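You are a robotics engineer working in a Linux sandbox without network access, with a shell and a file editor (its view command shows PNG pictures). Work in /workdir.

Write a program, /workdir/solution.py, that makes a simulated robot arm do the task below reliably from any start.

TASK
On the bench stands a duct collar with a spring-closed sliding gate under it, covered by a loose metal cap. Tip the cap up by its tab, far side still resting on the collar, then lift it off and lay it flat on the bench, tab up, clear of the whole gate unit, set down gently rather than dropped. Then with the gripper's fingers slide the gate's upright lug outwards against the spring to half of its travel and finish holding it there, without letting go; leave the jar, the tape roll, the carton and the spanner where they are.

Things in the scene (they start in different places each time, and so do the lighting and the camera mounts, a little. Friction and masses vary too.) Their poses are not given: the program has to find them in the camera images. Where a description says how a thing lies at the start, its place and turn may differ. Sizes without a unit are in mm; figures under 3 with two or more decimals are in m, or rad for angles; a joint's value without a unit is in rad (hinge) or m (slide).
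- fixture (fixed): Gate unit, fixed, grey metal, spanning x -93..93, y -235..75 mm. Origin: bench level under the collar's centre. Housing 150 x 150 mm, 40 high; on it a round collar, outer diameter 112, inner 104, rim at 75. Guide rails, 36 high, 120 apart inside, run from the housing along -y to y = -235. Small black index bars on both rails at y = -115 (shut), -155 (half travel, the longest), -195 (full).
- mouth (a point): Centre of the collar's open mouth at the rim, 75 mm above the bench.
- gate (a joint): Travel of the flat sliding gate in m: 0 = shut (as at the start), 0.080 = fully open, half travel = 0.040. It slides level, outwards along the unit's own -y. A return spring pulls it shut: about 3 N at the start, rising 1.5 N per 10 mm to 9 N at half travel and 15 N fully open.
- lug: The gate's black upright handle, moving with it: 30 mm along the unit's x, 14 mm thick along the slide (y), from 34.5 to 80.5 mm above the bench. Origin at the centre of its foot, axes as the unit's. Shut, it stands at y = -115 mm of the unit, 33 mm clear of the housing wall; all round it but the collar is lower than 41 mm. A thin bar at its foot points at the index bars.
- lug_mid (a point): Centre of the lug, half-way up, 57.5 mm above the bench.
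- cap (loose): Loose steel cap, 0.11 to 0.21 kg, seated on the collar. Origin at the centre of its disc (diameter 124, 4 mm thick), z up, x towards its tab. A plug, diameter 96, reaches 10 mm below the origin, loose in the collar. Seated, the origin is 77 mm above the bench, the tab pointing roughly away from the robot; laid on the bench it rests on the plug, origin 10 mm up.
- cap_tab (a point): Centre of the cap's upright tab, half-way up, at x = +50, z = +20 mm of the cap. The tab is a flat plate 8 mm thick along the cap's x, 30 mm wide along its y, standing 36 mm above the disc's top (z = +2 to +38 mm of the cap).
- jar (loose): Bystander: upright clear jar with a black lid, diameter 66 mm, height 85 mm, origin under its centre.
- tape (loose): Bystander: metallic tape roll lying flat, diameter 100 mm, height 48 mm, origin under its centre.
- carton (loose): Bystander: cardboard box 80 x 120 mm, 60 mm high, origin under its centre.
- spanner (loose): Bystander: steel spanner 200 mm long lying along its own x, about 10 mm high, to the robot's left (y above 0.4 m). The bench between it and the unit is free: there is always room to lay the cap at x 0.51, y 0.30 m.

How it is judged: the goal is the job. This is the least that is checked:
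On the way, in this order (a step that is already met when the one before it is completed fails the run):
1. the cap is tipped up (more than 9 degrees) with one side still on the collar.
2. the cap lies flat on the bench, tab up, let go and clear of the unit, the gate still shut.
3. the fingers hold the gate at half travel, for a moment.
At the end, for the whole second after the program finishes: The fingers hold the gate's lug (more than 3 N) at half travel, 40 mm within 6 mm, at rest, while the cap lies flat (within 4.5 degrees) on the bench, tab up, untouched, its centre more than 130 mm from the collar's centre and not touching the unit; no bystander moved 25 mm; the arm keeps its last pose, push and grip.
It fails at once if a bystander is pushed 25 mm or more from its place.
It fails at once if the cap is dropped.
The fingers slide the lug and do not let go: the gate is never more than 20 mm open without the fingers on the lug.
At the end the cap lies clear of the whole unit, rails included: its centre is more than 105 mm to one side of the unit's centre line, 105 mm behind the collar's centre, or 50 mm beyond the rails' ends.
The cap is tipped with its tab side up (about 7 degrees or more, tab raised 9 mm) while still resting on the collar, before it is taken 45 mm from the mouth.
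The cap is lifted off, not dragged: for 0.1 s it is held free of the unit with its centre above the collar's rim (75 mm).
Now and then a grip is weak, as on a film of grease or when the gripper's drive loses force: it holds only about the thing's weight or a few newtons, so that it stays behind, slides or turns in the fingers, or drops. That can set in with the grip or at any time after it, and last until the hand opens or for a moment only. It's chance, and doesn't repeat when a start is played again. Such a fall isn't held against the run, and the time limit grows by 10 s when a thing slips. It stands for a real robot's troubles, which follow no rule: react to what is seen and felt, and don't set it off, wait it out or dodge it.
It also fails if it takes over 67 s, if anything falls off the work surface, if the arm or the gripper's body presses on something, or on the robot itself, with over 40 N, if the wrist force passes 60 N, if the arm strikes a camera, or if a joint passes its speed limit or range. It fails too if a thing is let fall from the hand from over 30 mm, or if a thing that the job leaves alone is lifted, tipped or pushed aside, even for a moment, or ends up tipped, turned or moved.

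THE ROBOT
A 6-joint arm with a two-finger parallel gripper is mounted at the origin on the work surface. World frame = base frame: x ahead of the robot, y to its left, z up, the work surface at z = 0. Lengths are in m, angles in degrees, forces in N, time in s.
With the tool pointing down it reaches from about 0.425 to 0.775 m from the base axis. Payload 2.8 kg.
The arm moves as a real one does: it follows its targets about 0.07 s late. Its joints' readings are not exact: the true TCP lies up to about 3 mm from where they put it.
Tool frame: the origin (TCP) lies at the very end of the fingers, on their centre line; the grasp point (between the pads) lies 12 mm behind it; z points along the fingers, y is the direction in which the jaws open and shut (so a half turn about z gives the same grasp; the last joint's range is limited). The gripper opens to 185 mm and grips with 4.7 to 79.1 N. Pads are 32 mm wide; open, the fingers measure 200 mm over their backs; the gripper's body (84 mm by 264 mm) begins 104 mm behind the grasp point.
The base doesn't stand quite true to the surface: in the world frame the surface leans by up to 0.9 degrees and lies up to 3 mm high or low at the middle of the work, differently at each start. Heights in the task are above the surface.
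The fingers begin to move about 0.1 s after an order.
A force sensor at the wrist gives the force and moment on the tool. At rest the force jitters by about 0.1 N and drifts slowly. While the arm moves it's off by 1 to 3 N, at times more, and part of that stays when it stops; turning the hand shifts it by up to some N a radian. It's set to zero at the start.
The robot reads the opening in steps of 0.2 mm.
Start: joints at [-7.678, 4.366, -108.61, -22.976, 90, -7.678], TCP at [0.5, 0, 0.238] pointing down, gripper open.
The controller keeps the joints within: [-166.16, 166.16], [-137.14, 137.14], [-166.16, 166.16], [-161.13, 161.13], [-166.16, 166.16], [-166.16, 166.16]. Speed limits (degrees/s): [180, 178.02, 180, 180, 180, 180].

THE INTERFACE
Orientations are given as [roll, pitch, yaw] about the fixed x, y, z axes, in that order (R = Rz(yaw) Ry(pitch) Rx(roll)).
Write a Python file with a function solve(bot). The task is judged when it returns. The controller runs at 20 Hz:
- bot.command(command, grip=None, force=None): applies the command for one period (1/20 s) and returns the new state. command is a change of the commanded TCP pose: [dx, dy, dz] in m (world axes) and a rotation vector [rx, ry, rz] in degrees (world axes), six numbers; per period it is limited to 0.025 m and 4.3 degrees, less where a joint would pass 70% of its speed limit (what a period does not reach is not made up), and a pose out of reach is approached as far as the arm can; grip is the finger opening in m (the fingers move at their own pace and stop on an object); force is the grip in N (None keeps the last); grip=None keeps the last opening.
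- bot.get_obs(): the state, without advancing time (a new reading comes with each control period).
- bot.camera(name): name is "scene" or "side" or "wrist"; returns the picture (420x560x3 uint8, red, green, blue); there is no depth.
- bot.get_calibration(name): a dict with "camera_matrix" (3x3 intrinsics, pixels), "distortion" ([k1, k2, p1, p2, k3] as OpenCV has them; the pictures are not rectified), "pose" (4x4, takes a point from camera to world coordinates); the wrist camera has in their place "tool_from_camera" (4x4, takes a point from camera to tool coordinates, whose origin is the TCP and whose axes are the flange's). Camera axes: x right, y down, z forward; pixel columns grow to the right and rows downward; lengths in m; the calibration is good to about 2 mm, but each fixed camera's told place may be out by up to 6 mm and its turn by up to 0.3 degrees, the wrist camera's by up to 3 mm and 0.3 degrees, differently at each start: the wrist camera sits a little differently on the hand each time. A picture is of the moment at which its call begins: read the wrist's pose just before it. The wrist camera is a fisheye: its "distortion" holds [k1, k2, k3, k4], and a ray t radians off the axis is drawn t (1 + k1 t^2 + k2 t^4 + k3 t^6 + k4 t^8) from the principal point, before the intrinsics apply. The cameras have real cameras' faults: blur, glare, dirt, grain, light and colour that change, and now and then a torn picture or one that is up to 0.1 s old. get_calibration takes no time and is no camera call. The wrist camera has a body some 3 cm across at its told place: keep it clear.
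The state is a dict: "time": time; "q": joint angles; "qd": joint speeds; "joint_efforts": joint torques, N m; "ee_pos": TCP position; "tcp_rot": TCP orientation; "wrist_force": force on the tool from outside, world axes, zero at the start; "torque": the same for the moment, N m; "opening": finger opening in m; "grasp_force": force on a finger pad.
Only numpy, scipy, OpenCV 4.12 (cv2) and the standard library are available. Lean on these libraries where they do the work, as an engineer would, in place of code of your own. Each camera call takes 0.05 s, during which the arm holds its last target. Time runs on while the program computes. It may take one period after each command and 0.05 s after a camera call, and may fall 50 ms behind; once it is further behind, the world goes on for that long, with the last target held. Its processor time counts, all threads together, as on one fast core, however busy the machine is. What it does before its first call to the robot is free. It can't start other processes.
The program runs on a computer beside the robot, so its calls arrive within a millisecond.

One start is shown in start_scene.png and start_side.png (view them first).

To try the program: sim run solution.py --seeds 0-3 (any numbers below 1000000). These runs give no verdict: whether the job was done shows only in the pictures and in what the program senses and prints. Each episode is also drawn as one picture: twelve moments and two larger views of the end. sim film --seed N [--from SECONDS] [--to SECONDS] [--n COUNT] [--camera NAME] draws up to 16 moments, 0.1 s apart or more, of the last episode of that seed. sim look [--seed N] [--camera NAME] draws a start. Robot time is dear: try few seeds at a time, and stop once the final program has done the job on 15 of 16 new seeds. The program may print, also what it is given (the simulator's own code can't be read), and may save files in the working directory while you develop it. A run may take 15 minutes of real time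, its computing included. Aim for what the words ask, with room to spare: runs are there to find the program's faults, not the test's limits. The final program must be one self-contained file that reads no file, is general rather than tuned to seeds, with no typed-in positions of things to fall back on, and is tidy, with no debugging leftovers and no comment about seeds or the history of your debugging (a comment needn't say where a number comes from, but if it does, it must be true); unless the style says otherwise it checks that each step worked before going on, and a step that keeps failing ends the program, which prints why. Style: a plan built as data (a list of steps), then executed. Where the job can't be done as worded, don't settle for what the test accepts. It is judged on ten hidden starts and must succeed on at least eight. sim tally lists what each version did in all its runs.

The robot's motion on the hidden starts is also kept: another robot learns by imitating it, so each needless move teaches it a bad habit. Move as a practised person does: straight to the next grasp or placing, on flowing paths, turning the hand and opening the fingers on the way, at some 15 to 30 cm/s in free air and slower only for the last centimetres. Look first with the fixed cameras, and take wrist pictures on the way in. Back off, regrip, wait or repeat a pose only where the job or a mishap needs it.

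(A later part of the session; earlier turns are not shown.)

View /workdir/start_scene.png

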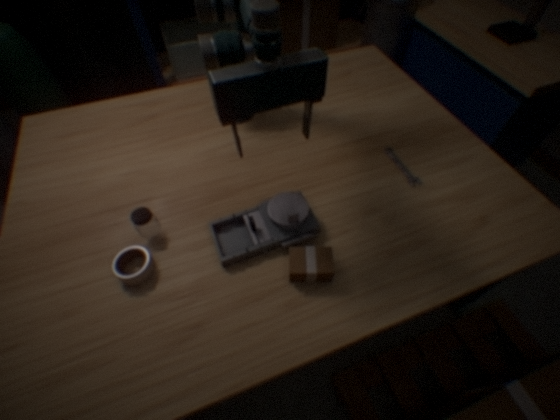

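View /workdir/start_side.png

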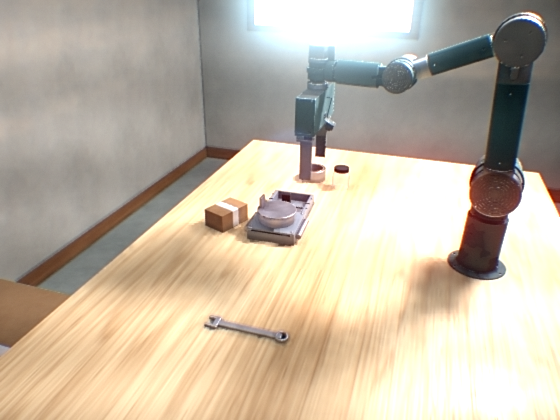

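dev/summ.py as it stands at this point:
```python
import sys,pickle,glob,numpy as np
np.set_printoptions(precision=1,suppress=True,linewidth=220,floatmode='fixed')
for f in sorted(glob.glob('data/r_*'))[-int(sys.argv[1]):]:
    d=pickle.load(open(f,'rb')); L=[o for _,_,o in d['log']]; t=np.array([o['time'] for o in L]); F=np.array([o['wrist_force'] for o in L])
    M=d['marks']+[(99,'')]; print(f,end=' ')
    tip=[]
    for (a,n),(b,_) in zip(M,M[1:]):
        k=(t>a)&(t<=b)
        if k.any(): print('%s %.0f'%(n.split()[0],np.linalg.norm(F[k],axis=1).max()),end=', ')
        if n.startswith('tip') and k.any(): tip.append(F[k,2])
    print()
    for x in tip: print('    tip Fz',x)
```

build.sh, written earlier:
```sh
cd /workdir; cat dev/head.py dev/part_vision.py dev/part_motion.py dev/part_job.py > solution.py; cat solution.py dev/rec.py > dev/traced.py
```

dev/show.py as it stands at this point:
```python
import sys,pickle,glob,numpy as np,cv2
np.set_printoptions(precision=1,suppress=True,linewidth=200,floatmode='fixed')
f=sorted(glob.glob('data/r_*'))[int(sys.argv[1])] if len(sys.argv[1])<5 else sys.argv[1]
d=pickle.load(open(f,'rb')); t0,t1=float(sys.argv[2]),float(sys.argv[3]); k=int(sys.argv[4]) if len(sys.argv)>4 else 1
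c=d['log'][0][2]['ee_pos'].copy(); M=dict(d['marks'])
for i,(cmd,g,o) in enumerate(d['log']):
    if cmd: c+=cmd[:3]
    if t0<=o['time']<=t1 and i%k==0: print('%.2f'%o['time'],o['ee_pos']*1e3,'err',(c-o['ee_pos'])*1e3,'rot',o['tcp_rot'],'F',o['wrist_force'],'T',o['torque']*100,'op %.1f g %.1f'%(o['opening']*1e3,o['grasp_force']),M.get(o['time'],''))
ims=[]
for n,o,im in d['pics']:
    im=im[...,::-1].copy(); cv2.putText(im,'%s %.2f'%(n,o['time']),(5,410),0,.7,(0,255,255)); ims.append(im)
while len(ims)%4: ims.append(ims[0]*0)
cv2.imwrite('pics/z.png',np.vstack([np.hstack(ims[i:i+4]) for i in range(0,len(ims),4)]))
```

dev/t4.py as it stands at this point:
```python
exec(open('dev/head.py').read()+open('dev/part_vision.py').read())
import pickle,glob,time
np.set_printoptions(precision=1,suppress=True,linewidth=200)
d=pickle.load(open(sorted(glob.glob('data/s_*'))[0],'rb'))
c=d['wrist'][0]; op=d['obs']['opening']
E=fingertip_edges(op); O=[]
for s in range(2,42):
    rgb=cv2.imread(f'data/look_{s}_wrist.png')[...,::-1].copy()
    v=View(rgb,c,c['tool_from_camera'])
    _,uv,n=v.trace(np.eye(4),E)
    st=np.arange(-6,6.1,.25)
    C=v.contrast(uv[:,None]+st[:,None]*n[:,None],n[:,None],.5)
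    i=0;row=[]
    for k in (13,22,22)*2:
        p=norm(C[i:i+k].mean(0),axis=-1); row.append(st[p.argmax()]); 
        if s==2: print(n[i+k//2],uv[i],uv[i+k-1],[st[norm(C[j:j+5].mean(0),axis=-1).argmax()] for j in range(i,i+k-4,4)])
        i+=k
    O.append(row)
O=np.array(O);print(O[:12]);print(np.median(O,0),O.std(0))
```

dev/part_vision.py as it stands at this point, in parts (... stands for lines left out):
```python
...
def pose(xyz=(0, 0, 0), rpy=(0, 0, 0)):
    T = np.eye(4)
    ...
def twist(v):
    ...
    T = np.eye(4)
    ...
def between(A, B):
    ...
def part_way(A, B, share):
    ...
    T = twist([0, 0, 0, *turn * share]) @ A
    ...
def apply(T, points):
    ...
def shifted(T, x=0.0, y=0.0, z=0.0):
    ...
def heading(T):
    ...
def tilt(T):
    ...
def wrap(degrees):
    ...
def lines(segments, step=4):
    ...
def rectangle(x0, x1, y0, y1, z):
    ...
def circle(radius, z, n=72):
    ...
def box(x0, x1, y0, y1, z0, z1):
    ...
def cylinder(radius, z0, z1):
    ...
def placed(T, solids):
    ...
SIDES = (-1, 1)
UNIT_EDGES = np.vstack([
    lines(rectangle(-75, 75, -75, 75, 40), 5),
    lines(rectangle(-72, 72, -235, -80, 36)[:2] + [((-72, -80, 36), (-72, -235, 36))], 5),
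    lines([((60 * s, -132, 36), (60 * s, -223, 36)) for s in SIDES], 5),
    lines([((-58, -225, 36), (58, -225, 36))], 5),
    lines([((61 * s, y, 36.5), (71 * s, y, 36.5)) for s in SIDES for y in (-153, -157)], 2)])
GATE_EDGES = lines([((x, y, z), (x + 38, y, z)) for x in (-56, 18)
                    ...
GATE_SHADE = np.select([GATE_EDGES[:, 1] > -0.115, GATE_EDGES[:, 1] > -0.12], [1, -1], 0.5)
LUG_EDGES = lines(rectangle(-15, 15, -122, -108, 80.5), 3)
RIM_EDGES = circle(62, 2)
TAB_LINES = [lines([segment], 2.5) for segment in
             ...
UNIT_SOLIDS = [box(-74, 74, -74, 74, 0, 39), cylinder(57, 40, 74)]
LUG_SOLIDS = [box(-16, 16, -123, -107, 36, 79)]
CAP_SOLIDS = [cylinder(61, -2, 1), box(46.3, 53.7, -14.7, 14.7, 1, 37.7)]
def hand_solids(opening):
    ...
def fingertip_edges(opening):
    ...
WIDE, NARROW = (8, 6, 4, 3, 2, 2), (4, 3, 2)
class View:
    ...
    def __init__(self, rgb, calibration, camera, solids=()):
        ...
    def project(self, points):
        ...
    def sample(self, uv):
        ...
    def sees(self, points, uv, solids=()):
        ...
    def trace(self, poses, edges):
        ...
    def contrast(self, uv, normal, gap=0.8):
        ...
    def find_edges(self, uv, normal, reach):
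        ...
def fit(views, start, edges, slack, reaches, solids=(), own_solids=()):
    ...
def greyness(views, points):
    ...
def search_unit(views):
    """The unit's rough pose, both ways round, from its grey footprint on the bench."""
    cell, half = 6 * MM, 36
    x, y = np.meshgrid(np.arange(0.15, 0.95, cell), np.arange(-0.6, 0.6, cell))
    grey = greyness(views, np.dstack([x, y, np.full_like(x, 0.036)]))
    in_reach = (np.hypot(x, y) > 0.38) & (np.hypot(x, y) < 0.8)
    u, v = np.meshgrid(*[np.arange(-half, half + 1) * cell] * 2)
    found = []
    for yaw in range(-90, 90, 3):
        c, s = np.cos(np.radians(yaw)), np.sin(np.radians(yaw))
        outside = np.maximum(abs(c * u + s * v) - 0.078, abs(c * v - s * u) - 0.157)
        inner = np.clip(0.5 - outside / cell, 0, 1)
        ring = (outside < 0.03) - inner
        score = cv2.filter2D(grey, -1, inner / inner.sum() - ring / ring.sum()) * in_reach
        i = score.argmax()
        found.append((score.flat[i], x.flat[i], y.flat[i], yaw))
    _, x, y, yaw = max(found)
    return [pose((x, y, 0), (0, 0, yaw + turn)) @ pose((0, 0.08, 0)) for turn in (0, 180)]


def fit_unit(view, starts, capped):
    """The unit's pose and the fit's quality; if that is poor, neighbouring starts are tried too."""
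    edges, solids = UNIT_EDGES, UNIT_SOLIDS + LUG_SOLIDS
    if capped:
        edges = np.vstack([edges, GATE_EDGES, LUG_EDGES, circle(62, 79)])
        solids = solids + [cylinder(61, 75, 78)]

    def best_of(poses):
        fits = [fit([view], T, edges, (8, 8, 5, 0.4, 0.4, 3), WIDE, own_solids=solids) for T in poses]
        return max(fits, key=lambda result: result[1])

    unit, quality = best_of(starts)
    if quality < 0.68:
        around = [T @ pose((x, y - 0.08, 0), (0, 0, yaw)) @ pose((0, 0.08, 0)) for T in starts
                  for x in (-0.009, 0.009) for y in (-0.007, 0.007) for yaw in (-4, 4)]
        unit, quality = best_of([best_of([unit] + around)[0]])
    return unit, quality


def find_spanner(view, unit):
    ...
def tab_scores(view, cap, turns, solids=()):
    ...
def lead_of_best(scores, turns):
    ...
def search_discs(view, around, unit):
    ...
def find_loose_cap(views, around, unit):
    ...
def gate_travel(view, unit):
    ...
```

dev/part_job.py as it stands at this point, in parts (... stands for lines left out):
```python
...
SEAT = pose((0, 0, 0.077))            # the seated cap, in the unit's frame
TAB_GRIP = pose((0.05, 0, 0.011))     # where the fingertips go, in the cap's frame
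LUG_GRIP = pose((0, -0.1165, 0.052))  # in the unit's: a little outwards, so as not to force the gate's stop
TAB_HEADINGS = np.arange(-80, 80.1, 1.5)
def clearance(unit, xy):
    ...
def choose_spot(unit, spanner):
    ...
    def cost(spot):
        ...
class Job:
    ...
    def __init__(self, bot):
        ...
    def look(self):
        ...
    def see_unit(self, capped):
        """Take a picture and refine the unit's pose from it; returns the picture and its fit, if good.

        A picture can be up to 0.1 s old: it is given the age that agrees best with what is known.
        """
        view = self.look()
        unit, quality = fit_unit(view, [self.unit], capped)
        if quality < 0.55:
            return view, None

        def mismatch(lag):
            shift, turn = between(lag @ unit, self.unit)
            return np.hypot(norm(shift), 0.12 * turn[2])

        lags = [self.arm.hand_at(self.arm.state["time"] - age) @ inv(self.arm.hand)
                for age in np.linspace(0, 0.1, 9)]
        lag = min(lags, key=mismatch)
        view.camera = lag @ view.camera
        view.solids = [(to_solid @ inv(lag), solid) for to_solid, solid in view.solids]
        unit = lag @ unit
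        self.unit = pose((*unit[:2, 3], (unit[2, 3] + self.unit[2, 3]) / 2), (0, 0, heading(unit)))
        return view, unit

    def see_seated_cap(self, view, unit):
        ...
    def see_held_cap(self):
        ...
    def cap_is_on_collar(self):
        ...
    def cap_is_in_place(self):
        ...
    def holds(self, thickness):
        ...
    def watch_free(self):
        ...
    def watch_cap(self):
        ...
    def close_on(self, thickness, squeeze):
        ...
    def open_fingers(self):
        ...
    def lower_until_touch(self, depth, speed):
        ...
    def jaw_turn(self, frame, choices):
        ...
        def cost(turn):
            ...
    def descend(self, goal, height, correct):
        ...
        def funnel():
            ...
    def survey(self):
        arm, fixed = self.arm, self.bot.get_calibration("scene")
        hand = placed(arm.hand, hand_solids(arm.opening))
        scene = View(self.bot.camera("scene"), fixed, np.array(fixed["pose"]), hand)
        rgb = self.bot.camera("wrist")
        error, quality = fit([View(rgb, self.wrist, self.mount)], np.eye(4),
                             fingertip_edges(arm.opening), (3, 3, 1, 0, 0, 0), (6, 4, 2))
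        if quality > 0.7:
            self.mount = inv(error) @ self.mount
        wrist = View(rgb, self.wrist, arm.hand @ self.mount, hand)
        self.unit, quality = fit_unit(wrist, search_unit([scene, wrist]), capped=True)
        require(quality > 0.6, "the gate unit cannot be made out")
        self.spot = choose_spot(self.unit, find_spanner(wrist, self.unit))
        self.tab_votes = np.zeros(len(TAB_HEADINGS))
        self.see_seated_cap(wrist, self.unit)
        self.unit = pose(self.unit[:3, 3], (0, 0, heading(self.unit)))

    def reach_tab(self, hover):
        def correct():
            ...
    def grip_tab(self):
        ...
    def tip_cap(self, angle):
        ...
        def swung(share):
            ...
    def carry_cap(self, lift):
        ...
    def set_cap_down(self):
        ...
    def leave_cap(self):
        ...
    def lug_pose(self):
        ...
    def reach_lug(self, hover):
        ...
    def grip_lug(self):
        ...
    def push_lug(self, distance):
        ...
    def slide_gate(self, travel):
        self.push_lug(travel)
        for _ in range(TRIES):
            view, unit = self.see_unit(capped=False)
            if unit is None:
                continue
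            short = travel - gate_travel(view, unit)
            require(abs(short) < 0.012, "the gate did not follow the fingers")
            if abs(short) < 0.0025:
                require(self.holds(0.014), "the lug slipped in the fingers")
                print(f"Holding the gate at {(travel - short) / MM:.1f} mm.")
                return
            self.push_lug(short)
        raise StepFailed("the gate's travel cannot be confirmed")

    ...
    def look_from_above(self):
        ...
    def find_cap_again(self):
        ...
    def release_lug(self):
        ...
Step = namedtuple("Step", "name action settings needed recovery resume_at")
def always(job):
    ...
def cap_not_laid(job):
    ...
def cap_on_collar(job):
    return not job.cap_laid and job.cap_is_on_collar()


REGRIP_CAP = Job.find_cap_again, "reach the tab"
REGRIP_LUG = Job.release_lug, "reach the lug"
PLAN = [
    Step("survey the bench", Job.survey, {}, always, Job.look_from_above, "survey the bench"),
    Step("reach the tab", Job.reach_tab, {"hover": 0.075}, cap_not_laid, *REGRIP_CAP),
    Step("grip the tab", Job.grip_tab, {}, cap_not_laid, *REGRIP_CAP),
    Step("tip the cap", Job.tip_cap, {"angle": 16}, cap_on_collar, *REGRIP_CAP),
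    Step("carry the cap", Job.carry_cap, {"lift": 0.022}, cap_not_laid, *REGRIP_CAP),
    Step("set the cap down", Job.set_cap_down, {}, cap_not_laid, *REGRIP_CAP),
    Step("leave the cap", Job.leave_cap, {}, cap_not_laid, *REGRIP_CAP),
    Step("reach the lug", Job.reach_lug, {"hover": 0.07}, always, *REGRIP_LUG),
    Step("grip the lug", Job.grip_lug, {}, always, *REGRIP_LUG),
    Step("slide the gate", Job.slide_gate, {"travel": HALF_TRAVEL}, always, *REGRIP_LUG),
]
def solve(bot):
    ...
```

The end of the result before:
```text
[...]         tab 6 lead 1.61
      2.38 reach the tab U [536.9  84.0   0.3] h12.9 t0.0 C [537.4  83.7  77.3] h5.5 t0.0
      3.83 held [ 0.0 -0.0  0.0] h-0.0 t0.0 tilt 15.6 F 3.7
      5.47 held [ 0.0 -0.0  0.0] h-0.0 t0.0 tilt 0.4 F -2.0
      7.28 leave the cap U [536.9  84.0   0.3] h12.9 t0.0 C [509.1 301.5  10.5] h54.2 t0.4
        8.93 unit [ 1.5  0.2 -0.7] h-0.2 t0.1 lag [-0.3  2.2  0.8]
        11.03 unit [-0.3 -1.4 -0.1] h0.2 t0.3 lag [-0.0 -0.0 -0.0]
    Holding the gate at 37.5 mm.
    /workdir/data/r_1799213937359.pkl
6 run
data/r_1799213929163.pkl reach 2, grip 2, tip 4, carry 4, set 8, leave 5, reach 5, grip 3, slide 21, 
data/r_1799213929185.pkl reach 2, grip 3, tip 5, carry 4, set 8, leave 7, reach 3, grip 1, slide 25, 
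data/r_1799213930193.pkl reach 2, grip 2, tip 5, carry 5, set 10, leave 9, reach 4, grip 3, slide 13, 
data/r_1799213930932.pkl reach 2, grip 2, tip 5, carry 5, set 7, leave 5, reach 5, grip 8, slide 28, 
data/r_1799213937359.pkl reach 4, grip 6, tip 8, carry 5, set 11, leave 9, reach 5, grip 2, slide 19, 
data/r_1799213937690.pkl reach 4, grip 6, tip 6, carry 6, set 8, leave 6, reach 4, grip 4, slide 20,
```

```bash
cd /workdir; cat > dev/t7.py <<'E'
import sys; exec(open('solution.py').read())
import pickle,glob,time
np.set_printoptions(precision=1,suppress=True,linewidth=200)
outs=[]
for f in sorted(glob.glob('data/r_*')):
    d=pickle.load(open(f,'rb')); c=d['cal']['wrist']; o=d['pics'][1][1]; rgb=d['pics'][1][2]
    H=pose(o['ee_pos'],o['tcp_rot']); op=o['opening']; M=c['tool_from_camera']
    F,qf=fit([View(rgb,c,M)],np.eye(4),fingertip_edges(op),(3,3,1,0,0,0),(6,4,2)); M=inv(F)@M
    hs=placed(H,hand_solids(op)); v=View(rgb,c,H@M,hs); sv=View(d['pics'][0][2],d['cal']['scene'],d['cal']['scene']['pose'],hs)
    R=search_unit([sv,v]); t=time.time(); U,q=fit_unit(v,R,True); t=time.time()-t
    edges = np.vstack([UNIT_EDGES, GATE_EDGES, LUG_EDGES, circle(62, 79)]); solids=UNIT_SOLIDS + LUG_SOLIDS+[cylinder(61, 75, 78)]
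    r=[fit([v],U@pose((x,y-.08,0),(0,0,yaw))@pose((0,.08,0)),edges,(8,8,5,.4,.4,3),WIDE,own_solids=solids) for x in(-.009,0,.009) for y in(-.007,0,.007) for yaw in(-4,0,4)]
    B,qb=max(r,key=lambda r:r[1]); e=min((inv(B)@T for T in R),key=lambda T:abs(heading(T)))
    print(f,'%.2f'%qf,U[:3,3]*1e3,'%.1f q %.2f'%(heading(U),q),'best',B[:3,3]*1e3,'%.1f q %.2f'%(heading(B),qb),'coarse',e[:2,3]*1e3,'%.1f'%heading(e),'%.2f'%t)
    if q<.8:
        z=cv2.resize(rgb[...,::-1],None,fx=4,fy=4,interpolation=2)
        P,uv,_=v.trace(B,edges); s=v.sees(P,uv,placed(B,solids))
        for p in uv[s]: cv2.circle(z,tuple(((p+.5)*4).astype(int)),1,(0,0,255),-1)
        outs.append(z[700:1300,500:1900])
cv2.imwrite('pics/z.png',np.vstack(outs[-3:]))
E
python3 dev/t7.py
```

View /workdir/pics/z.png

```text
data/r_1799213264444.pkl 1.00 [590.7  18.2  -0.4] -14.0 q 0.94 best [590.7  18.2  -0.4] -14.0 q 0.95 coarse [0.4 6.4] 2.0 0.01
data/r_1799213702932.pkl 1.00 [593.2 -77.6  -0.4] -26.1 q 0.86 best [593.3 -77.9  -1.4] -26.1 q 0.85 coarse [ 1.3 -0.3] -0.9 0.01
data/r_1799213702996.pkl 1.00 [416.9 162.   -0.7] 5.4 q 0.82 best [417.  162.   -0.7] 5.3 q 0.83 coarse [6.7 0.9] 0.7 0.10
data/r_1799213812153.pkl 1.00 [571.1 127.1   1.8] -0.9 q 0.89 best [571.  127.1   1.8] -0.9 q 0.90 coarse [3.2 0.9] -2.1 0.01
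data/r_1799213812677.pkl 1.00 [494.2 139.1  -0.2] -18.6 q 0.86 best [494.1 139.3   0. ] -18.6 q 0.85 coarse [3.5 4.1] 0.6 0.01
data/r_1799213812813.pkl 1.00 [424.5  86.9  -0.5] 34.0 q 0.83 best [424.5  86.8  -1.2] 34.0 q 0.84 coarse [7.3 0.3] -1.0 0.01
data/r_1799213812876.pkl 1.00 [416.9 162.   -0.7] 5.4 q 0.82 best [417.  162.   -0.7] 5.3 q 0.83 coarse [6.7 0.9] 0.7 0.10
data/r_1799213820754.pkl 1.00 [589.  -80.5   3.7] 9.1 q 0.85 best [589.  -80.5   3.6] 9.1 q 0.87 coarse [5.  2.8] -0.1 0.01
data/r_1799213821663.pkl 0.87 [622.8 -78.4   2. ] 15.8 q 0.82 best [622.8 -78.3   2.1] 15.8 q 0.83 coarse [5.9 4.2] -0.8 0.01
data/r_1799213929163.pkl 1.00 [494.2 139.1  -0.2] -18.6 q 0.86 best [494.1 139.3   0. ] -18.6 q 0.85 coarse [3.5 4.1] 0.6 0.01
data/r_1799213929185.pkl 1.00 [571.1 127.1   1.8] -0.9 q 0.89 best [571.  127.1   1.8] -0.9 q 0.90 coarse [3.2 0.9] -2.1 0.01
data/r_1799213930193.pkl 1.00 [589.  -80.5   3.7] 9.1 q 0.85 best [589.  -80.5   3.6] 9.1 q 0.87 coarse [5.  2.8] -0.1 0.01
data/r_1799213930932.pkl 1.00 [451.4 -31.8   1. ] -17.8 q 0.78 best [451.5 -31.9   1. ] -17.9 q 0.81 coarse [10.7  3.4] -0.1 0.10
data/r_1799213937359.pkl 1.00 [538.1  81.6   0.2] 12.9 q 0.87 best [538.   81.5  -0. ] 12.9 q 0.88 coarse [-0.3  1.9] 2.1 0.01
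data/r_1799213937690.pkl 1.00 [439.9 -10.7   3.6] -9.7 q 0.70 best [433.2  -9.7   2.5] -10.0 q 0.80 coarse [ 9.7 -0.4] -2.0 0.01
```

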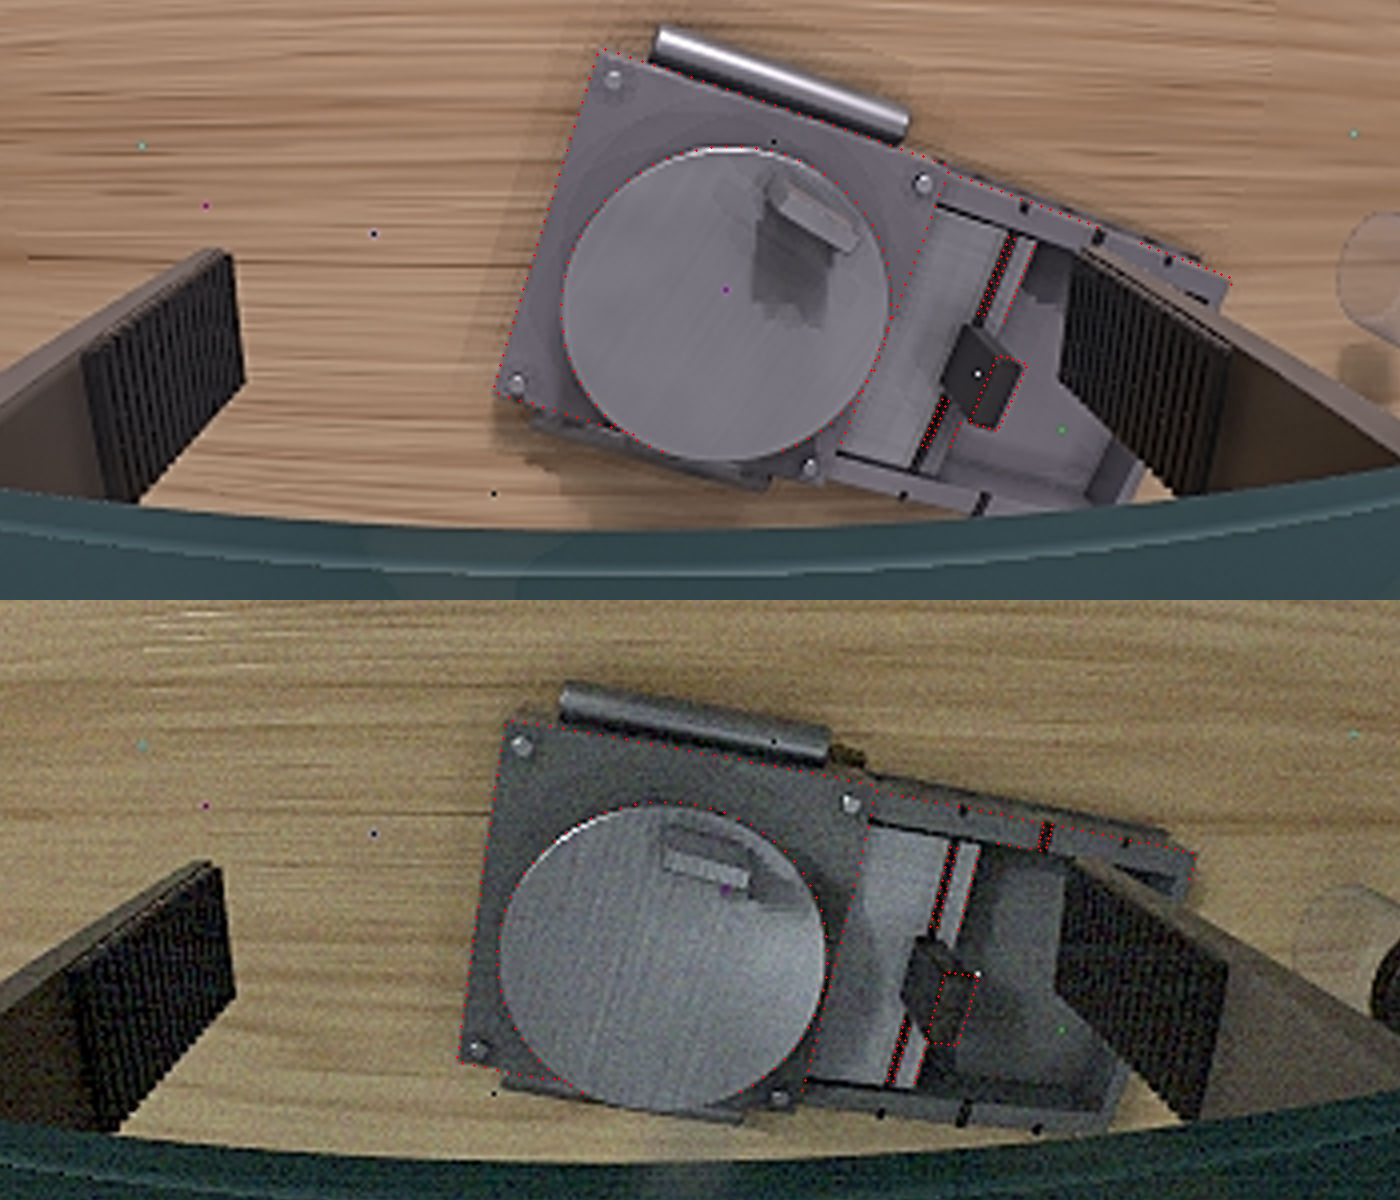

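```bash
cd /workdir; python3 - <<'E'
exec(open('dev/ed.py').read())
edit('dev/part_vision.py','def fit_unit(view, starts, capped):','def fit_unit(view, starts, capped, good_enough):',
"if that is poor, neighbouring","if that is not good enough, neighbouring",'quality < 0.68:','quality < good_enough:',
'np.full_like(x, 0.036)','np.full_like(x, 0.028)',
'for x in (-0.009, 0.009) for y in (-0.007, 0.007) for yaw in (-4, 4)]','for x in (-0.009, 0.009) for y in (-0.006, 0.006) for yaw in (-3, 3)]')
edit('dev/part_job.py','fit_unit(view, [self.unit], capped)','fit_unit(view, [self.unit], capped, good_enough=0.65)',
'search_unit([scene, wrist]), capped=True)','search_unit([scene, wrist]), True, good_enough=0.85)',
'self.tab_votes = np.zeros(len(TAB_HEADINGS))','self.tab_votes = np.cos(np.radians(TAB_HEADINGS))   # a faint preference for pointing away',
'self.push_lug(travel)\n','self.push_lug(travel + ARM_FLEX)\n')
edit('dev/head.py','TRIES','ARM_FLEX = 0.0015                                    # lost to the spring\'s pull on the arm\nTRIES')
E
cat > dev/inject.py <<'E'
_cmd=_Rec.command
def _c(s,c,grip=None,force=None):
    t=s.log[-1][2]['time']; m=[a for a,n in s.marks if n==_STEP]
    if m and _T0<=t-m[0]<_T0+_DUR and grip==0:
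        if _MODE=='drop': grip=0.0125
        elif _MODE=='weak': force=0.1
        elif _MODE=='lug': grip=0.05
    return _cmd(s,c,grip,force)
_Rec.command=_c
E
sh dev/build.sh
inj(){ (cat dev/traced.py; echo "_STEP,_T0,_DUR,_MODE='$2',$3,$4,'$5'"; cat dev/inject.py) > dev/inj_$1.py; sim run dev/inj_$1.py --seeds $1 | grep -v " unit \[" ; }
inj 2 "tip the cap" 0.6 0.3 drop; inj 3 "carry the cap" 0.45 0.3 drop; inj 4 "carry the cap" 0.7 0.3 drop;  inj 5 "carry the cap" 1.3 0.3 drop; declare -f inj > dev/inj.sh
```

```text
seed 2: ran (17.83 s, 0.38 s of it while the program computed)
  peaks (forces smoothed over 0.04 s; joint_speed as a share of its limit): {'wrist_N': 25.07, 'joint_speed': 0.64}
  printed:
        tab -35 lead 1.50
      0.00 survey the bench U [590.7  18.2  -0.4] h-14.0 t0.0 C [591.2  18.6  76.6] h-35.0 t0.0
        tab -34 lead 2.17
      1.98 reach the tab U [591.4  19.3  -0.4] h-13.9 t0.0 C [590.9  20.2  76.6] h-33.5 t0.0
      3.48 held [ 0.0 -0.0  0.0] h-0.0 t0.0 tilt 13.5 F 2.4
    Could not carry the cap: the cap is caught on something.
        tab -38 lead 2.09
      6.33 found [589.8  22.6  75.6] h-37.4 t0.8 False
      7.98 reach the tab U [591.4  19.3  -0.4] h-13.9 t0.0 C [589.8  22.6  75.6] h-37.4 t0.8
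      9.43 held [0.0 0.0 0.0] h0.0 t0.0 tilt 14.1 F 6.0
      11.13 held [0.0 0.0 0.0] h0.0 t0.0 tilt 0.9 F -1.9
      12.83 leave the cap U [591.4  19.3  -0.4] h-13.9 t0.0 C [510.9 300.3  12.0] h-70.6 t0.7
    Holding the gate at 40.0 mm.
    /workdir/data/r_1799213999770.pkl
seed 2 drawn, picture: /workdir/pics/film_18_2.png
1 run
seed 3: ran (12.19 s, 0.39 s of it while the program computed)
  peaks (forces smoothed over 0.04 s; joint_speed as a share of its limit): {'wrist_N': 30.17, 'joint_speed': 0.45}
  printed:
        tab -35 lead 1.87
      0.00 survey the bench U [567.0 -58.8  -2.8] h-18.4 t0.0 C [566.0 -58.9  74.2] h-35.0 t0.0
        tab -34 lead 1.63
      1.98 reach the tab U [567.6 -59.3  -1.9] h-18.3 t0.0 C [567.0 -59.5  75.1] h-33.5 t0.0
      3.43 held [0.0 0.0 0.0] h-0.0 t0.0 tilt 13.5 F 3.7
    Could not carry the cap: the cap slipped out of the fingers.
        tab -76 lead 1.75
      6.53 found [571.4  98.4   9.2] h-76.5 t3.8 True
    Holding the gate at 40.0 mm.
    /workdir/data/r_1799214009083.pkl
seed 3 drawn, picture: /workdir/pics/film_19_3.png
1 run
seed 4: ran (12.22 s, 0.52 s of it while the program computed)
  peaks (forces smoothed over 0.04 s; joint_speed as a share of its limit): {'wrist_N': 29.46, 'joint_speed': 0.45}
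  printed:
        tab -36 lead 1.69
      0.00 survey the bench U [547.4 -49.4   2.1] h-21.2 t0.0 C [548.0 -49.1  79.1] h-36.5 t0.0
        tab -36 lead 1.36
      2.06 reach the tab U [547.9 -49.7   2.0] h-21.4 t0.0 C [548.0 -49.7  79.0] h-36.5 t0.0
      3.51 held [0.0 0.0 0.0] h-0.0 t0.0 tilt 14.9 F 4.8
    Could not carry the cap: the cap slipped out of the fingers.
        tab -32 lead 1.96
      6.91 found [549.2 111.6  11.3] h-31.3 t0.5 True
    Holding the gate at 41.0 mm.
    /workdir/data/r_1799214017955.pkl
seed 4 drawn, picture: /workdir/pics/film_20_4.png
1 run
seed 5: ran (14.1 s, 0.4 s of it while the program computed)
  peaks (forces smoothed over 0.04 s; joint_speed as a share of its limit): {'wrist_N': 24.07, 'joint_speed': 0.42}
  printed:
        tab -40 lead 1.85
      0.00 survey the bench U [625.5 -58.4  -2.2] h-18.8 t0.0 C [624.8 -58.7  74.8] h-39.5 t0.0
        tab -41 lead 1.94
      1.93 reach the tab U [626.6 -57.2  -2.2] h-19.1 t0.0 C [625.3 -56.9  74.8] h-41.0 t0.0
      4.23 held [0.0 0.0 0.0] h0.0 t0.0 tilt 13.1 F 1.6
    Could not carry the cap: the cap slipped out of the fingers.
        tab -56 lead 1.87
      8.33 found [548.1 194.6  10.6] h-55.6 t1.1 True
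    Holding the gate at 37.5 mm.
    /workdir/data/r_1799214034207.pkl
seed 5 drawn, picture: /workdir/pics/film_21_5.png
1 run
```

```bash
cd /workdir; sim film --seed 3 --from 3.6 --to 8 --n 12 --camera side; python3 dev/show.py data/r_1799213999770.pkl 2.8 4.4 | cut -c1-170;  python3 dev/show.py data/r_1799214034207.pkl 1.9 4.4 | cut -c1-170; python3 dev/summ.py 4
```

View /workdir/pics/film_19_3.png

```text
picture: /workdir/pics/part_0_3.png
2.83 [632.4  -6.0  96.2] err [-1.5 -0.3  1.8] rot [174.9  -0.2  56.7] F [ 0.3 -0.3  3.1] T [ 8.5 19.5  2.4] op 8.0 g 25.1 
2.88 [632.1  -5.7  97.7] err [-1.6 -0.3  1.8] rot [174.0  -0.2  56.7] F [0.2 0.2 3.4] T [14.0 32.8  2.1] op 8.0 g 25.1 
2.92 [631.8  -5.5  99.2] err [-1.5 -0.3  1.8] rot [173.2  -0.2  56.7] F [0.1 0.6 3.4] T [17.3 37.6  2.0] op 8.0 g 25.2 
2.98 [631.4  -5.2 100.6] err [-1.5 -0.4  1.8] rot [172.3  -0.2  56.7] F [ 0.4 -0.1  3.9] T [18.5 40.7  1.6] op 8.0 g 25.2 
3.02 [631.0  -4.9 102.1] err [-1.6 -0.4  1.8] rot [171.4  -0.2  56.7] F [ 0.4 -0.2  3.8] T [19.5 41.8  0.7] op 8.0 g 25.2 
3.08 [630.7  -4.7 103.7] err [-1.6 -0.4  1.7] rot [170.5  -0.2  56.7] F [0.1 0.0 4.1] T [21.2 46.3  1.6] op 8.0 g 25.2 
3.12 [630.0  -4.4 104.7] err [-1.3 -0.3  2.1] rot [169.7  -0.2  56.7] F [ 0.0  0.2 -0.0] T [11.7 21.4  0.4] op 10.7 g 0.0 
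3.17 [629.3  -4.2 105.8] err [-1.1 -0.3  2.1] rot [168.8  -0.2  56.7] F [ 0.5 -0.8 -0.3] T [ 0.4 11.2  0.2] op 11.8 g 0.3 
3.23 [628.8  -3.9 107.0] err [-1.1 -0.2  2.1] rot [167.9  -0.1  56.7] F [ 0.8 -0.3 -0.5] T [ 6.6 10.8  1.7] op 12.3 g 0.4 
3.27 [628.4  -3.6 108.3] err [-1.1 -0.2  1.8] rot [167.0  -0.1  56.7] F [ 0.7 -0.1 -0.8] T [ 6.6 11.7  1.3] op 12.3 g 0.4 
3.33 [628.0  -3.3 109.8] err [-1.1 -0.3  1.1] rot [166.1  -0.2  56.7] F [ 0.9 -0.2 -0.2] T [ 8.0 14.0  0.8] op 12.5 g 0.4 
3.38 [628.2  -3.8 112.1] err [-1.7  0.5 -0.8] rot [165.1  -0.2  56.7] F [ 2.2 -3.8  6.3] T [-26.5  -8.1 -13.6] op 8.8 g 25.1 
3.42 [628.0  -3.3 113.4] err [-1.7  0.1 -1.4] rot [164.5  -0.2  56.7] F [ 3.0 -1.8  2.7] T [-44.5 -43.6   0.4] op 8.6 g 24.4 
3.48 [627.7  -3.2 114.1] err [-1.4  0.1 -2.0] rot [164.1  -0.2  56.7] F [ 3.0 -2.1  2.6] T [-49.7 -53.1  -0.9] op 8.6 g 24.4 carry the cap
3.58 [627.5  -3.2 114.6] err [-1.2  0.1 -2.3] rot [163.9  -0.2  56.6] F [ 2.9 -2.0  2.2] T [-40.1 -36.3  -0.6] op 8.6 g 24.4 
3.62 [627.5  -3.2 114.6] err [-1.2  0.1 -1.3] rot [163.9  -0.2  56.6] F [ 2.6 -2.0  1.8] T [-33.2 -28.2  -0.5] op 8.6 g 24.4 
3.67 [627.4  -3.3 114.6] err [-1.2  0.1  0.9] rot [163.9  -0.2  56.6] F [ 2.4 -1.8  1.6] T [-29.0 -23.5   1.1] op 8.6 g 24.4 
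3.73 [626.9  -3.5 114.9] err [-0.7  0.4  4.4] rot [163.9  -0.1  56.5] F [ 7.0 -4.0  3.0] T [ -84.7 -150.1   -4.6] op 8.6 g 24.3 
3.77 [625.9  -3.6 116.4] err [0.2 1.0 7.3] rot [164.1  -0.0  56.5] F [ 8.2 -2.2  2.9] T [ -51.4 -191.5   -0.6] op 8.6 g 23.7 
3.83 [624.7  -3.2 119.2] err [0.6 2.5 8.6] rot [164.3   0.1  56.4] F [ 5.2 -0.7  1.2] T [   2.1 -106.9   -0.9] op 8.4 g 23.6 
3.88 [623.4  -1.8 122.7] err [0.2 5.9 7.8] rot [164.5   0.1  56.1] F [ 4.0 -3.0  1.9] T [-59.9 -81.1   0.6] op 8.0 g 23.9 
3.92 [622.2   0.8 126.6] err [-1.5 11.2  4.8] rot [164.8   0.1  55.5] F [  6.4 -10.4   5.9] T [-288.6 -136.4    5.6] op 8.0 g 24.5 
3.98 [621.3   4.4 130.6] err [-4.4 18.1  0.1] rot [165.0   0.1  54.4] F [ 13.7 -19.1  12.8] T [-531.8 -351.4    5.8] op 8.8 g 24.9 RECOVER
4.03 [621.6   9.4 135.0] err [-0.3 -5.0 -4.4] rot [165.1  -0.1  53.4] F [ 2.0 -6.7  6.2] T [-303.5   -3.7   -5.6] op 9.7 g 24.9 
4.08 [622.7   8.1 136.1] err [-1.4 -3.7 -5.5] rot [164.8  -0.1  54.1] F [ 1.1 -5.4  2.7] T [-154.6   22.1   -1.4] op 8.4 g 24.4 
4.12 [622.7   5.6 134.6] err [-1.4 -1.1 -4.2] rot [164.7  -0.0  54.3] F [ 2.7 -5.8  4.5] T [-130.8  -54.9  -14.8] op 7.9 g 24.9 
4.17 [622.4   4.9 133.4] err [0.3 0.7 1.2] rot [164.8   0.0  54.3] F [ 3.1 -6.5  3.9] T [-160.4  -54.3  -20.6] op 7.9 g 24.9 
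4.22 [622.4   4.9 133.5] err [0.3 0.6 1.1] rot [164.8   0.0  54.3] F [ 0.7 -4.3  2.4] T [-105.7   19.6  -13.3] op 7.9 g 24.9 
4.28 [622.4   5.0 133.6] err [0.3 0.6 1.0] rot [164.8   0.0  54.3] F [ 0.3 -3.8  1.9] T [-96.7  28.0 -10.1] op 7.9 g 24.9 
4.33 [622.4   5.3 133.5] err [0.4 0.3 1.1] rot [164.8  -0.0  54.3] F [ 0.4 -0.2 -0.6] T [12.1 25.0 -2.3] op 12.0 g 0.2 
4.38 [622.4   5.4 133.5] err [0.4 0.2 1.1] rot [164.8  -0.0  54.3] F [-0.1  0.6 -0.2] T [22.3 33.4  0.2] op 19.4 g 0.0 
1.93 [663.1 -89.6  89.1] err [-0.0 -0.2 -2.7] rot [-180.0   -0.0   49.2] F [-0.5 -0.6 -1.0] T [-4.5  4.3  1.9] op 42.1 g 0.0 grip the tab
1.98 [662.9 -89.5  86.8] err [ 0.1 -0.2 -1.0] rot [-179.9   -0.0   49.1] F [-0.6 -0.9 -0.8] T [-3.7  4.3  3.5] op 42.1 g 0.0 
2.03 [663.1 -89.5  86.1] err [-0.0 -0.2 -0.4] rot [-179.9   -0.0   49.1] F [-0.5 -0.6 -0.6] T [-5.2  5.0  2.7] op 42.1 g 0.0 
2.08 [663.4 -89.5  86.3] err [-0.4 -0.2 -0.6] rot [-180.0   -0.1   49.1] F [-0.3 -0.5  0.4] T [-3.3  1.7  2.6] op 38.0 g 0.0 
2.13 [663.5 -89.5  86.4] err [-0.4 -0.2 -0.6] rot [180.0  -0.1  49.1] F [-0.5 -0.5  0.0] T [-2.8  4.4  3.2] op 30.3 g 0.0 
2.18 [663.5 -89.5  86.4] err [-0.4 -0.2 -0.6] rot [180.0  -0.1  49.1] F [-0.5 -0.7 -0.1] T [-3.6  4.1  2.1] op 21.7 g 0.0 
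2.23 [663.5 -89.5  86.4] err [-0.4 -0.2 -0.6] rot [180.0  -0.1  49.0] F [-0.6 -0.7 -0.1] T [-4.0  4.9  2.7] op 12.5 g 0.0 
2.28 [663.6 -89.3  86.4] err [-0.5 -0.4 -0.7] rot [-180.0   -0.1   49.0] F [-0.5 -0.5  1.6] T [-4.9 24.0  9.5] op 7.9 g 25.0 tip the cap
2.33 [663.6 -89.4  86.4] err [-0.5 -0.3 -0.6] rot [-180.0   -0.1   49.0] F [-0.7 -0.2  1.4] T [17.2 30.1 -1.0] op 7.9 g 25.0 
2.38 [663.7 -89.5  86.5] err [-0.7 -0.2 -0.4] rot [180.0  -0.2  49.0] F [-1.0 -0.6  0.9] T [ 8.1 37.6  4.2] op 7.9 g 25.0 
2.43 [664.1 -89.6  86.7] err [-1.1 -0.1 -0.1] rot [179.9  -0.2  49.0] F [-0.9 -1.1  1.5] T [11.2 36.6  5.3] op 7.9 g 25.0 
2.48 [664.1 -89.9  86.4] err [-1.3  0.4  1.1] rot [179.6  -0.3  48.9] F [ 0.2 -0.2  0.1] T [21.3 10.8  0.5] op 8.0 g 9.6 
2.53 [663.7 -91.1  86.5] err [-1.0  1.7  2.4] rot [179.2  -0.2  48.8] F [-0.1 -1.2  0.1] T [10.5 13.0 -1.1] op 8.2 g 8.5 
2.58 [663.2 -91.9  87.2] err [-0.7  2.7  2.8] rot [178.5  -0.2  48.7] F [-0.1 -0.9  0.3] T [13.0 13.0 -0.5] op 8.2 g 8.4 
2.63 [662.8 -92.2  88.4] err [-0.6  3.1  2.9] rot [177.7  -0.2  48.7] F [-0.2 -0.5  0.7] T [12.3  7.7 -2.9] op 8.2 g 8.3 
2.68 [662.5 -92.2  89.7] err [-0.5  3.3  2.8] rot [176.8  -0.2  48.7] F [ 0.1 -0.8  0.8] T [9.0 8.5 0.3] op 8.4 g 8.3 
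2.73 [662.1 -92.0  91.0] err [-0.4  3.4  2.8] rot [176.0  -0.2  48.7] F [-0.1 -0.6  0.5] T [ 8.0 11.1  0.1] op 8.4 g 8.3 
2.78 [661.9 -91.8  92.3] err [-0.3  3.4  2.7] rot [175.1  -0.2  48.7] F [ 0.1 -0.7  0.7] T [ 9.0 14.2  0.8] op 8.4 g 8.3 
2.83 [661.6 -91.6  93.6] err [-0.4  3.4  2.7] rot [174.2  -0.2  48.7] F [-0.0 -0.9  0.6] T [11.9 15.4 -0.0] op 8.4 g 8.3 
2.88 [661.3 -91.3  94.9] err [-0.4  3.5  2.6] rot [173.3  -0.2  48.7] F [-0.3 -1.0  0.3] T [ 9.4 15.6  0.7] op 8.6 g 8.3 
2.93 [661.0 -91.0  96.2] err [-0.4  3.5  2.6] rot [172.4  -0.2  48.7] F [ 0.2 -0.9  0.5] T [14.6 21.3  1.5] op 8.6 g 8.3 
2.98 [660.6 -90.7  97.4] err [-0.4  3.5  2.6] rot [171.5  -0.2  48.7] F [ 0.0 -1.0  0.8] T [17.3 27.1  2.4] op 8.6 g 8.3 
3.03 [660.3 -90.4  98.5] err [-0.4  3.5  2.7] rot [170.6  -0.2  48.7] F [-0.2 -0.9  0.5] T [17.8 28.6  0.6] op 8.8 g 8.3 
3.08 [659.9 -90.1  99.8] err [-0.4  3.5  2.6] rot [169.7  -0.2  48.7] F [-0.8 -0.4  0.1] T [23.2 30.8  2.0] op 8.8 g 8.3 
3.13 [659.5 -89.8 101.0] err [-0.5  3.5  2.6] rot [168.8  -0.2  48.7] F [-0.8 -0.9  0.7] T [22.0 34.4  0.4] op 8.8 g 8.3 
3.18 [659.2 -89.4 102.2] err [-0.5  3.5  2.6] rot [167.9  -0.2  48.7] F [-0.5 -0.9  0.9] T [22.6 35.3  1.1] op 9.0 g 8.3 
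3.23 [658.7 -89.0 103.4] err [-0.5  3.5  2.6] rot [167.1  -0.2  48.7] F [-0.3 -0.6  1.0] T [25.4 36.0  1.1] op 9.0 g 8.3 
3.28 [658.2 -88.6 104.5] err [-0.4  3.4  2.5] rot [166.2  -0.2  48.7] F [-1.1 -0.4  1.1] T [28.5 40.9  1.9] op 9.0 g 8.3 
3.33 [657.7 -88.1 105.4] err [-0.1  3.2  2.3] rot [165.5  -0.2  48.8] F [-1.3 -0.4  1.1] T [32.4 42.8  0.7] op 9.2 g 8.3 
3.38 [657.2 -87.7 106.0] err [0.2 2.9 2.0] rot [164.9  -0.1  48.8] F [-1.1 -0.0  0.9] T [34.3 44.9  1.2] op 9.2 g 8.3 
3.43 [656.8 -87.3 106.5] err [0.5 2.6 1.5] rot [164.5  -0.1  48.8] F [-1.5 -0.3  0.5] T [34.6 46.4  0.1] op 9.2 g 8.3 
3.48 [656.8 -87.1 107.0] err [0.5 2.3 0.9] rot [164.3  -0.1  48.8] F [-1.7 -0.3  0.4] T [34.7 53.8  1.5] op 9.2 g 8.3 
3.53 [657.0 -86.7 107.3] err [0.3 2.0 0.3] rot [164.2  -0.1  48.8] F [-2.0  0.1 -0.1] T [43.9 69.8  1.6] op 9.2 g 8.3 
3.58 [657.3 -86.4 107.7] err [ 0.0  1.7 -0.4] rot [164.1  -0.1  48.9] F [-1.8 -0.2  0.1] T [38.1 66.9  1.6] op 9.2 g 8.3 
3.63 [657.5 -86.2 108.0] err [-0.2  1.5 -0.9] rot [164.0  -0.1  48.9] F [-1.9 -0.1 -0.0] T [38.9 67.6  1.9] op 9.2 g 8.3 
3.68 [657.7 -85.9 108.2] err [-0.5  1.2 -1.5] rot [164.0  -0.2  48.9] F [-1.7 -0.2  0.1] T [35.9 67.5  3.0] op 9.0 g 8.3 
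3.73 [658.0 -85.7 108.5] err [-0.7  1.0 -2.0] rot [163.9  -0.2  49.0] F [-1.7 -0.1 -0.2] T [35.9 67.3  2.1] op 9.0 g 8.3 
3.78 [658.2 -85.5 108.7] err [-0.9  0.8 -2.6] rot [163.9  -0.2  49.0] F [-1.9 -0.5 -0.1] T [35.4 68.5  2.2] op 9.0 g 8.3 
3.83 [658.4 -85.3 108.9] err [-1.1  0.6 -3.1] rot [163.8  -0.2  49.0] F [-1.7 -0.5 -0.2] T [36.8 68.1  2.7] op 9.0 g 8.3 
3.88 [658.6 -85.2 109.1] err [-1.3  0.5 -3.5] rot [163.8  -0.2  49.0] F [-1.7 -0.4  0.5] T [35.8 65.5  3.1] op 9.0 g 8.3 
3.93 [658.6 -85.1 108.7] err [-1.3  0.4 -3.4] rot [163.8  -0.2  49.0] F [-1.2 -0.9  0.7] T [29.5 49.2  1.9] op 9.0 g 8.3 
3.98 [658.4 -85.0 108.1] err [-1.1  0.3 -3.0] rot [163.8  -0.2  49.0] F [-0.8 -0.4  0.9] T [31.8 46.4  2.0] op 9.2 g 8.3 
4.03 [658.2 -85.0 107.3] err [-0.9  0.2 -2.4] rot [163.9  -0.2  49.0] F [-0.7 -0.6  0.9] T [31.8 46.8  0.5] op 9.2 g 8.3 
4.08 [658.1 -84.9 106.8] err [-0.8  0.2 -2.1] rot [163.9  -0.2  49.0] F [-0.5 -0.5  0.8] T [29.8 39.5  0.5] op 9.3 g 8.3 
4.13 [658.1 -84.9 106.4] err [-0.9  0.2 -1.9] rot [163.9  -0.2  49.0] F [-0.2 -0.8  1.3] T [16.1 25.0  1.3] op 9.3 g 8.3 
4.18 [658.2 -85.0 106.2] err [-0.9  0.3 -1.9] rot [163.9  -0.1  49.0] F [ 0.1 -1.2  1.5] T [11.9 22.1  0.1] op 9.3 g 8.3 
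4.23 [658.2 -85.0 105.9] err [-0.9  0.3 -1.7] rot [163.9  -0.1  49.0] F [-0.2 -1.2  1.5] T [14.7 25.4  0.0] op 9.3 g 8.3 carry the cap
4.33 [658.0 -85.0 105.4] err [-0.7  0.3 -1.1] rot [163.9  -0.1  49.0] F [-0.7 -0.4  1.4] T [27.4 39.2 -1.0] op 9.2 g 8.3 
4.38 [657.8 -84.9 105.2] err [-0.6  0.2  0.1] rot [164.0  -0.1  49.0] F [-1.6  0.3  1.0] T [51.5 66.6  0.9] op 9.0 g 8.3 
data/r_1799213999770.pkl reach 2, grip 1, tip 8, carry 27, RECOVER 9, reach 3, grip 3, tip 6, carry 6, set 10, leave 9, reach 4, grip 1, slide 15, 
    tip Fz [-0.7 -1.3 -0.9  1.7  2.8  3.0  3.0  3.0  3.0  3.1  3.4  3.4  3.9  3.8  4.1 -0.0 -0.3 -0.5 -0.8 -0.2  6.3  2.7  2.6]
    tip Fz [2.7 2.4 2.6 3.4 2.9 3.7 4.1 3.7 4.4 4.9 4.6 4.5 5.1 4.7 5.0 4.9 5.0 5.3 5.7 5.8 6.1 6.2]
data/r_1799214009083.pkl reach 2, grip 4, tip 4, carry 3, RECOVER 10, reach 2, grip 2, slide 31, 
    tip Fz [-1.0 -0.9  0.5  1.4 -0.6  1.0  1.9  3.1  3.3  3.7  3.5  3.3  3.5  3.6  3.6  4.0  4.0  3.5  3.5  3.5  3.3  3.5]
data/r_1799214017955.pkl reach 2, grip 2, tip 6, carry 4, RECOVER 9, reach 2, grip 2, slide 29, 
    tip Fz [1.3 1.3 1.9 4.6 4.5 3.9 4.7 4.8 4.4 5.3 4.9 4.9 4.7 5.1 5.4 5.5 5.0 5.7 5.3 5.0 4.6 5.0]
data/r_1799214034207.pkl reach 3, grip 2, tip 2, carry 4, RECOVER 9, reach 3, grip 1, slide 25, 
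    tip Fz [ 1.4  0.9  1.5  0.1  0.1  0.3  0.7  0.8  0.5  0.7  0.6  0.3  0.5  0.8  0.5  0.1  0.7  0.9  1.0  1.1  1.1  0.9  0.5  0.4 -0.1  0.1 -0.0  0.1 -0.2 -0.1 -0.2  0.5  0.7  0.9  0.9  0.8  1.3  1.5  1.5]
```

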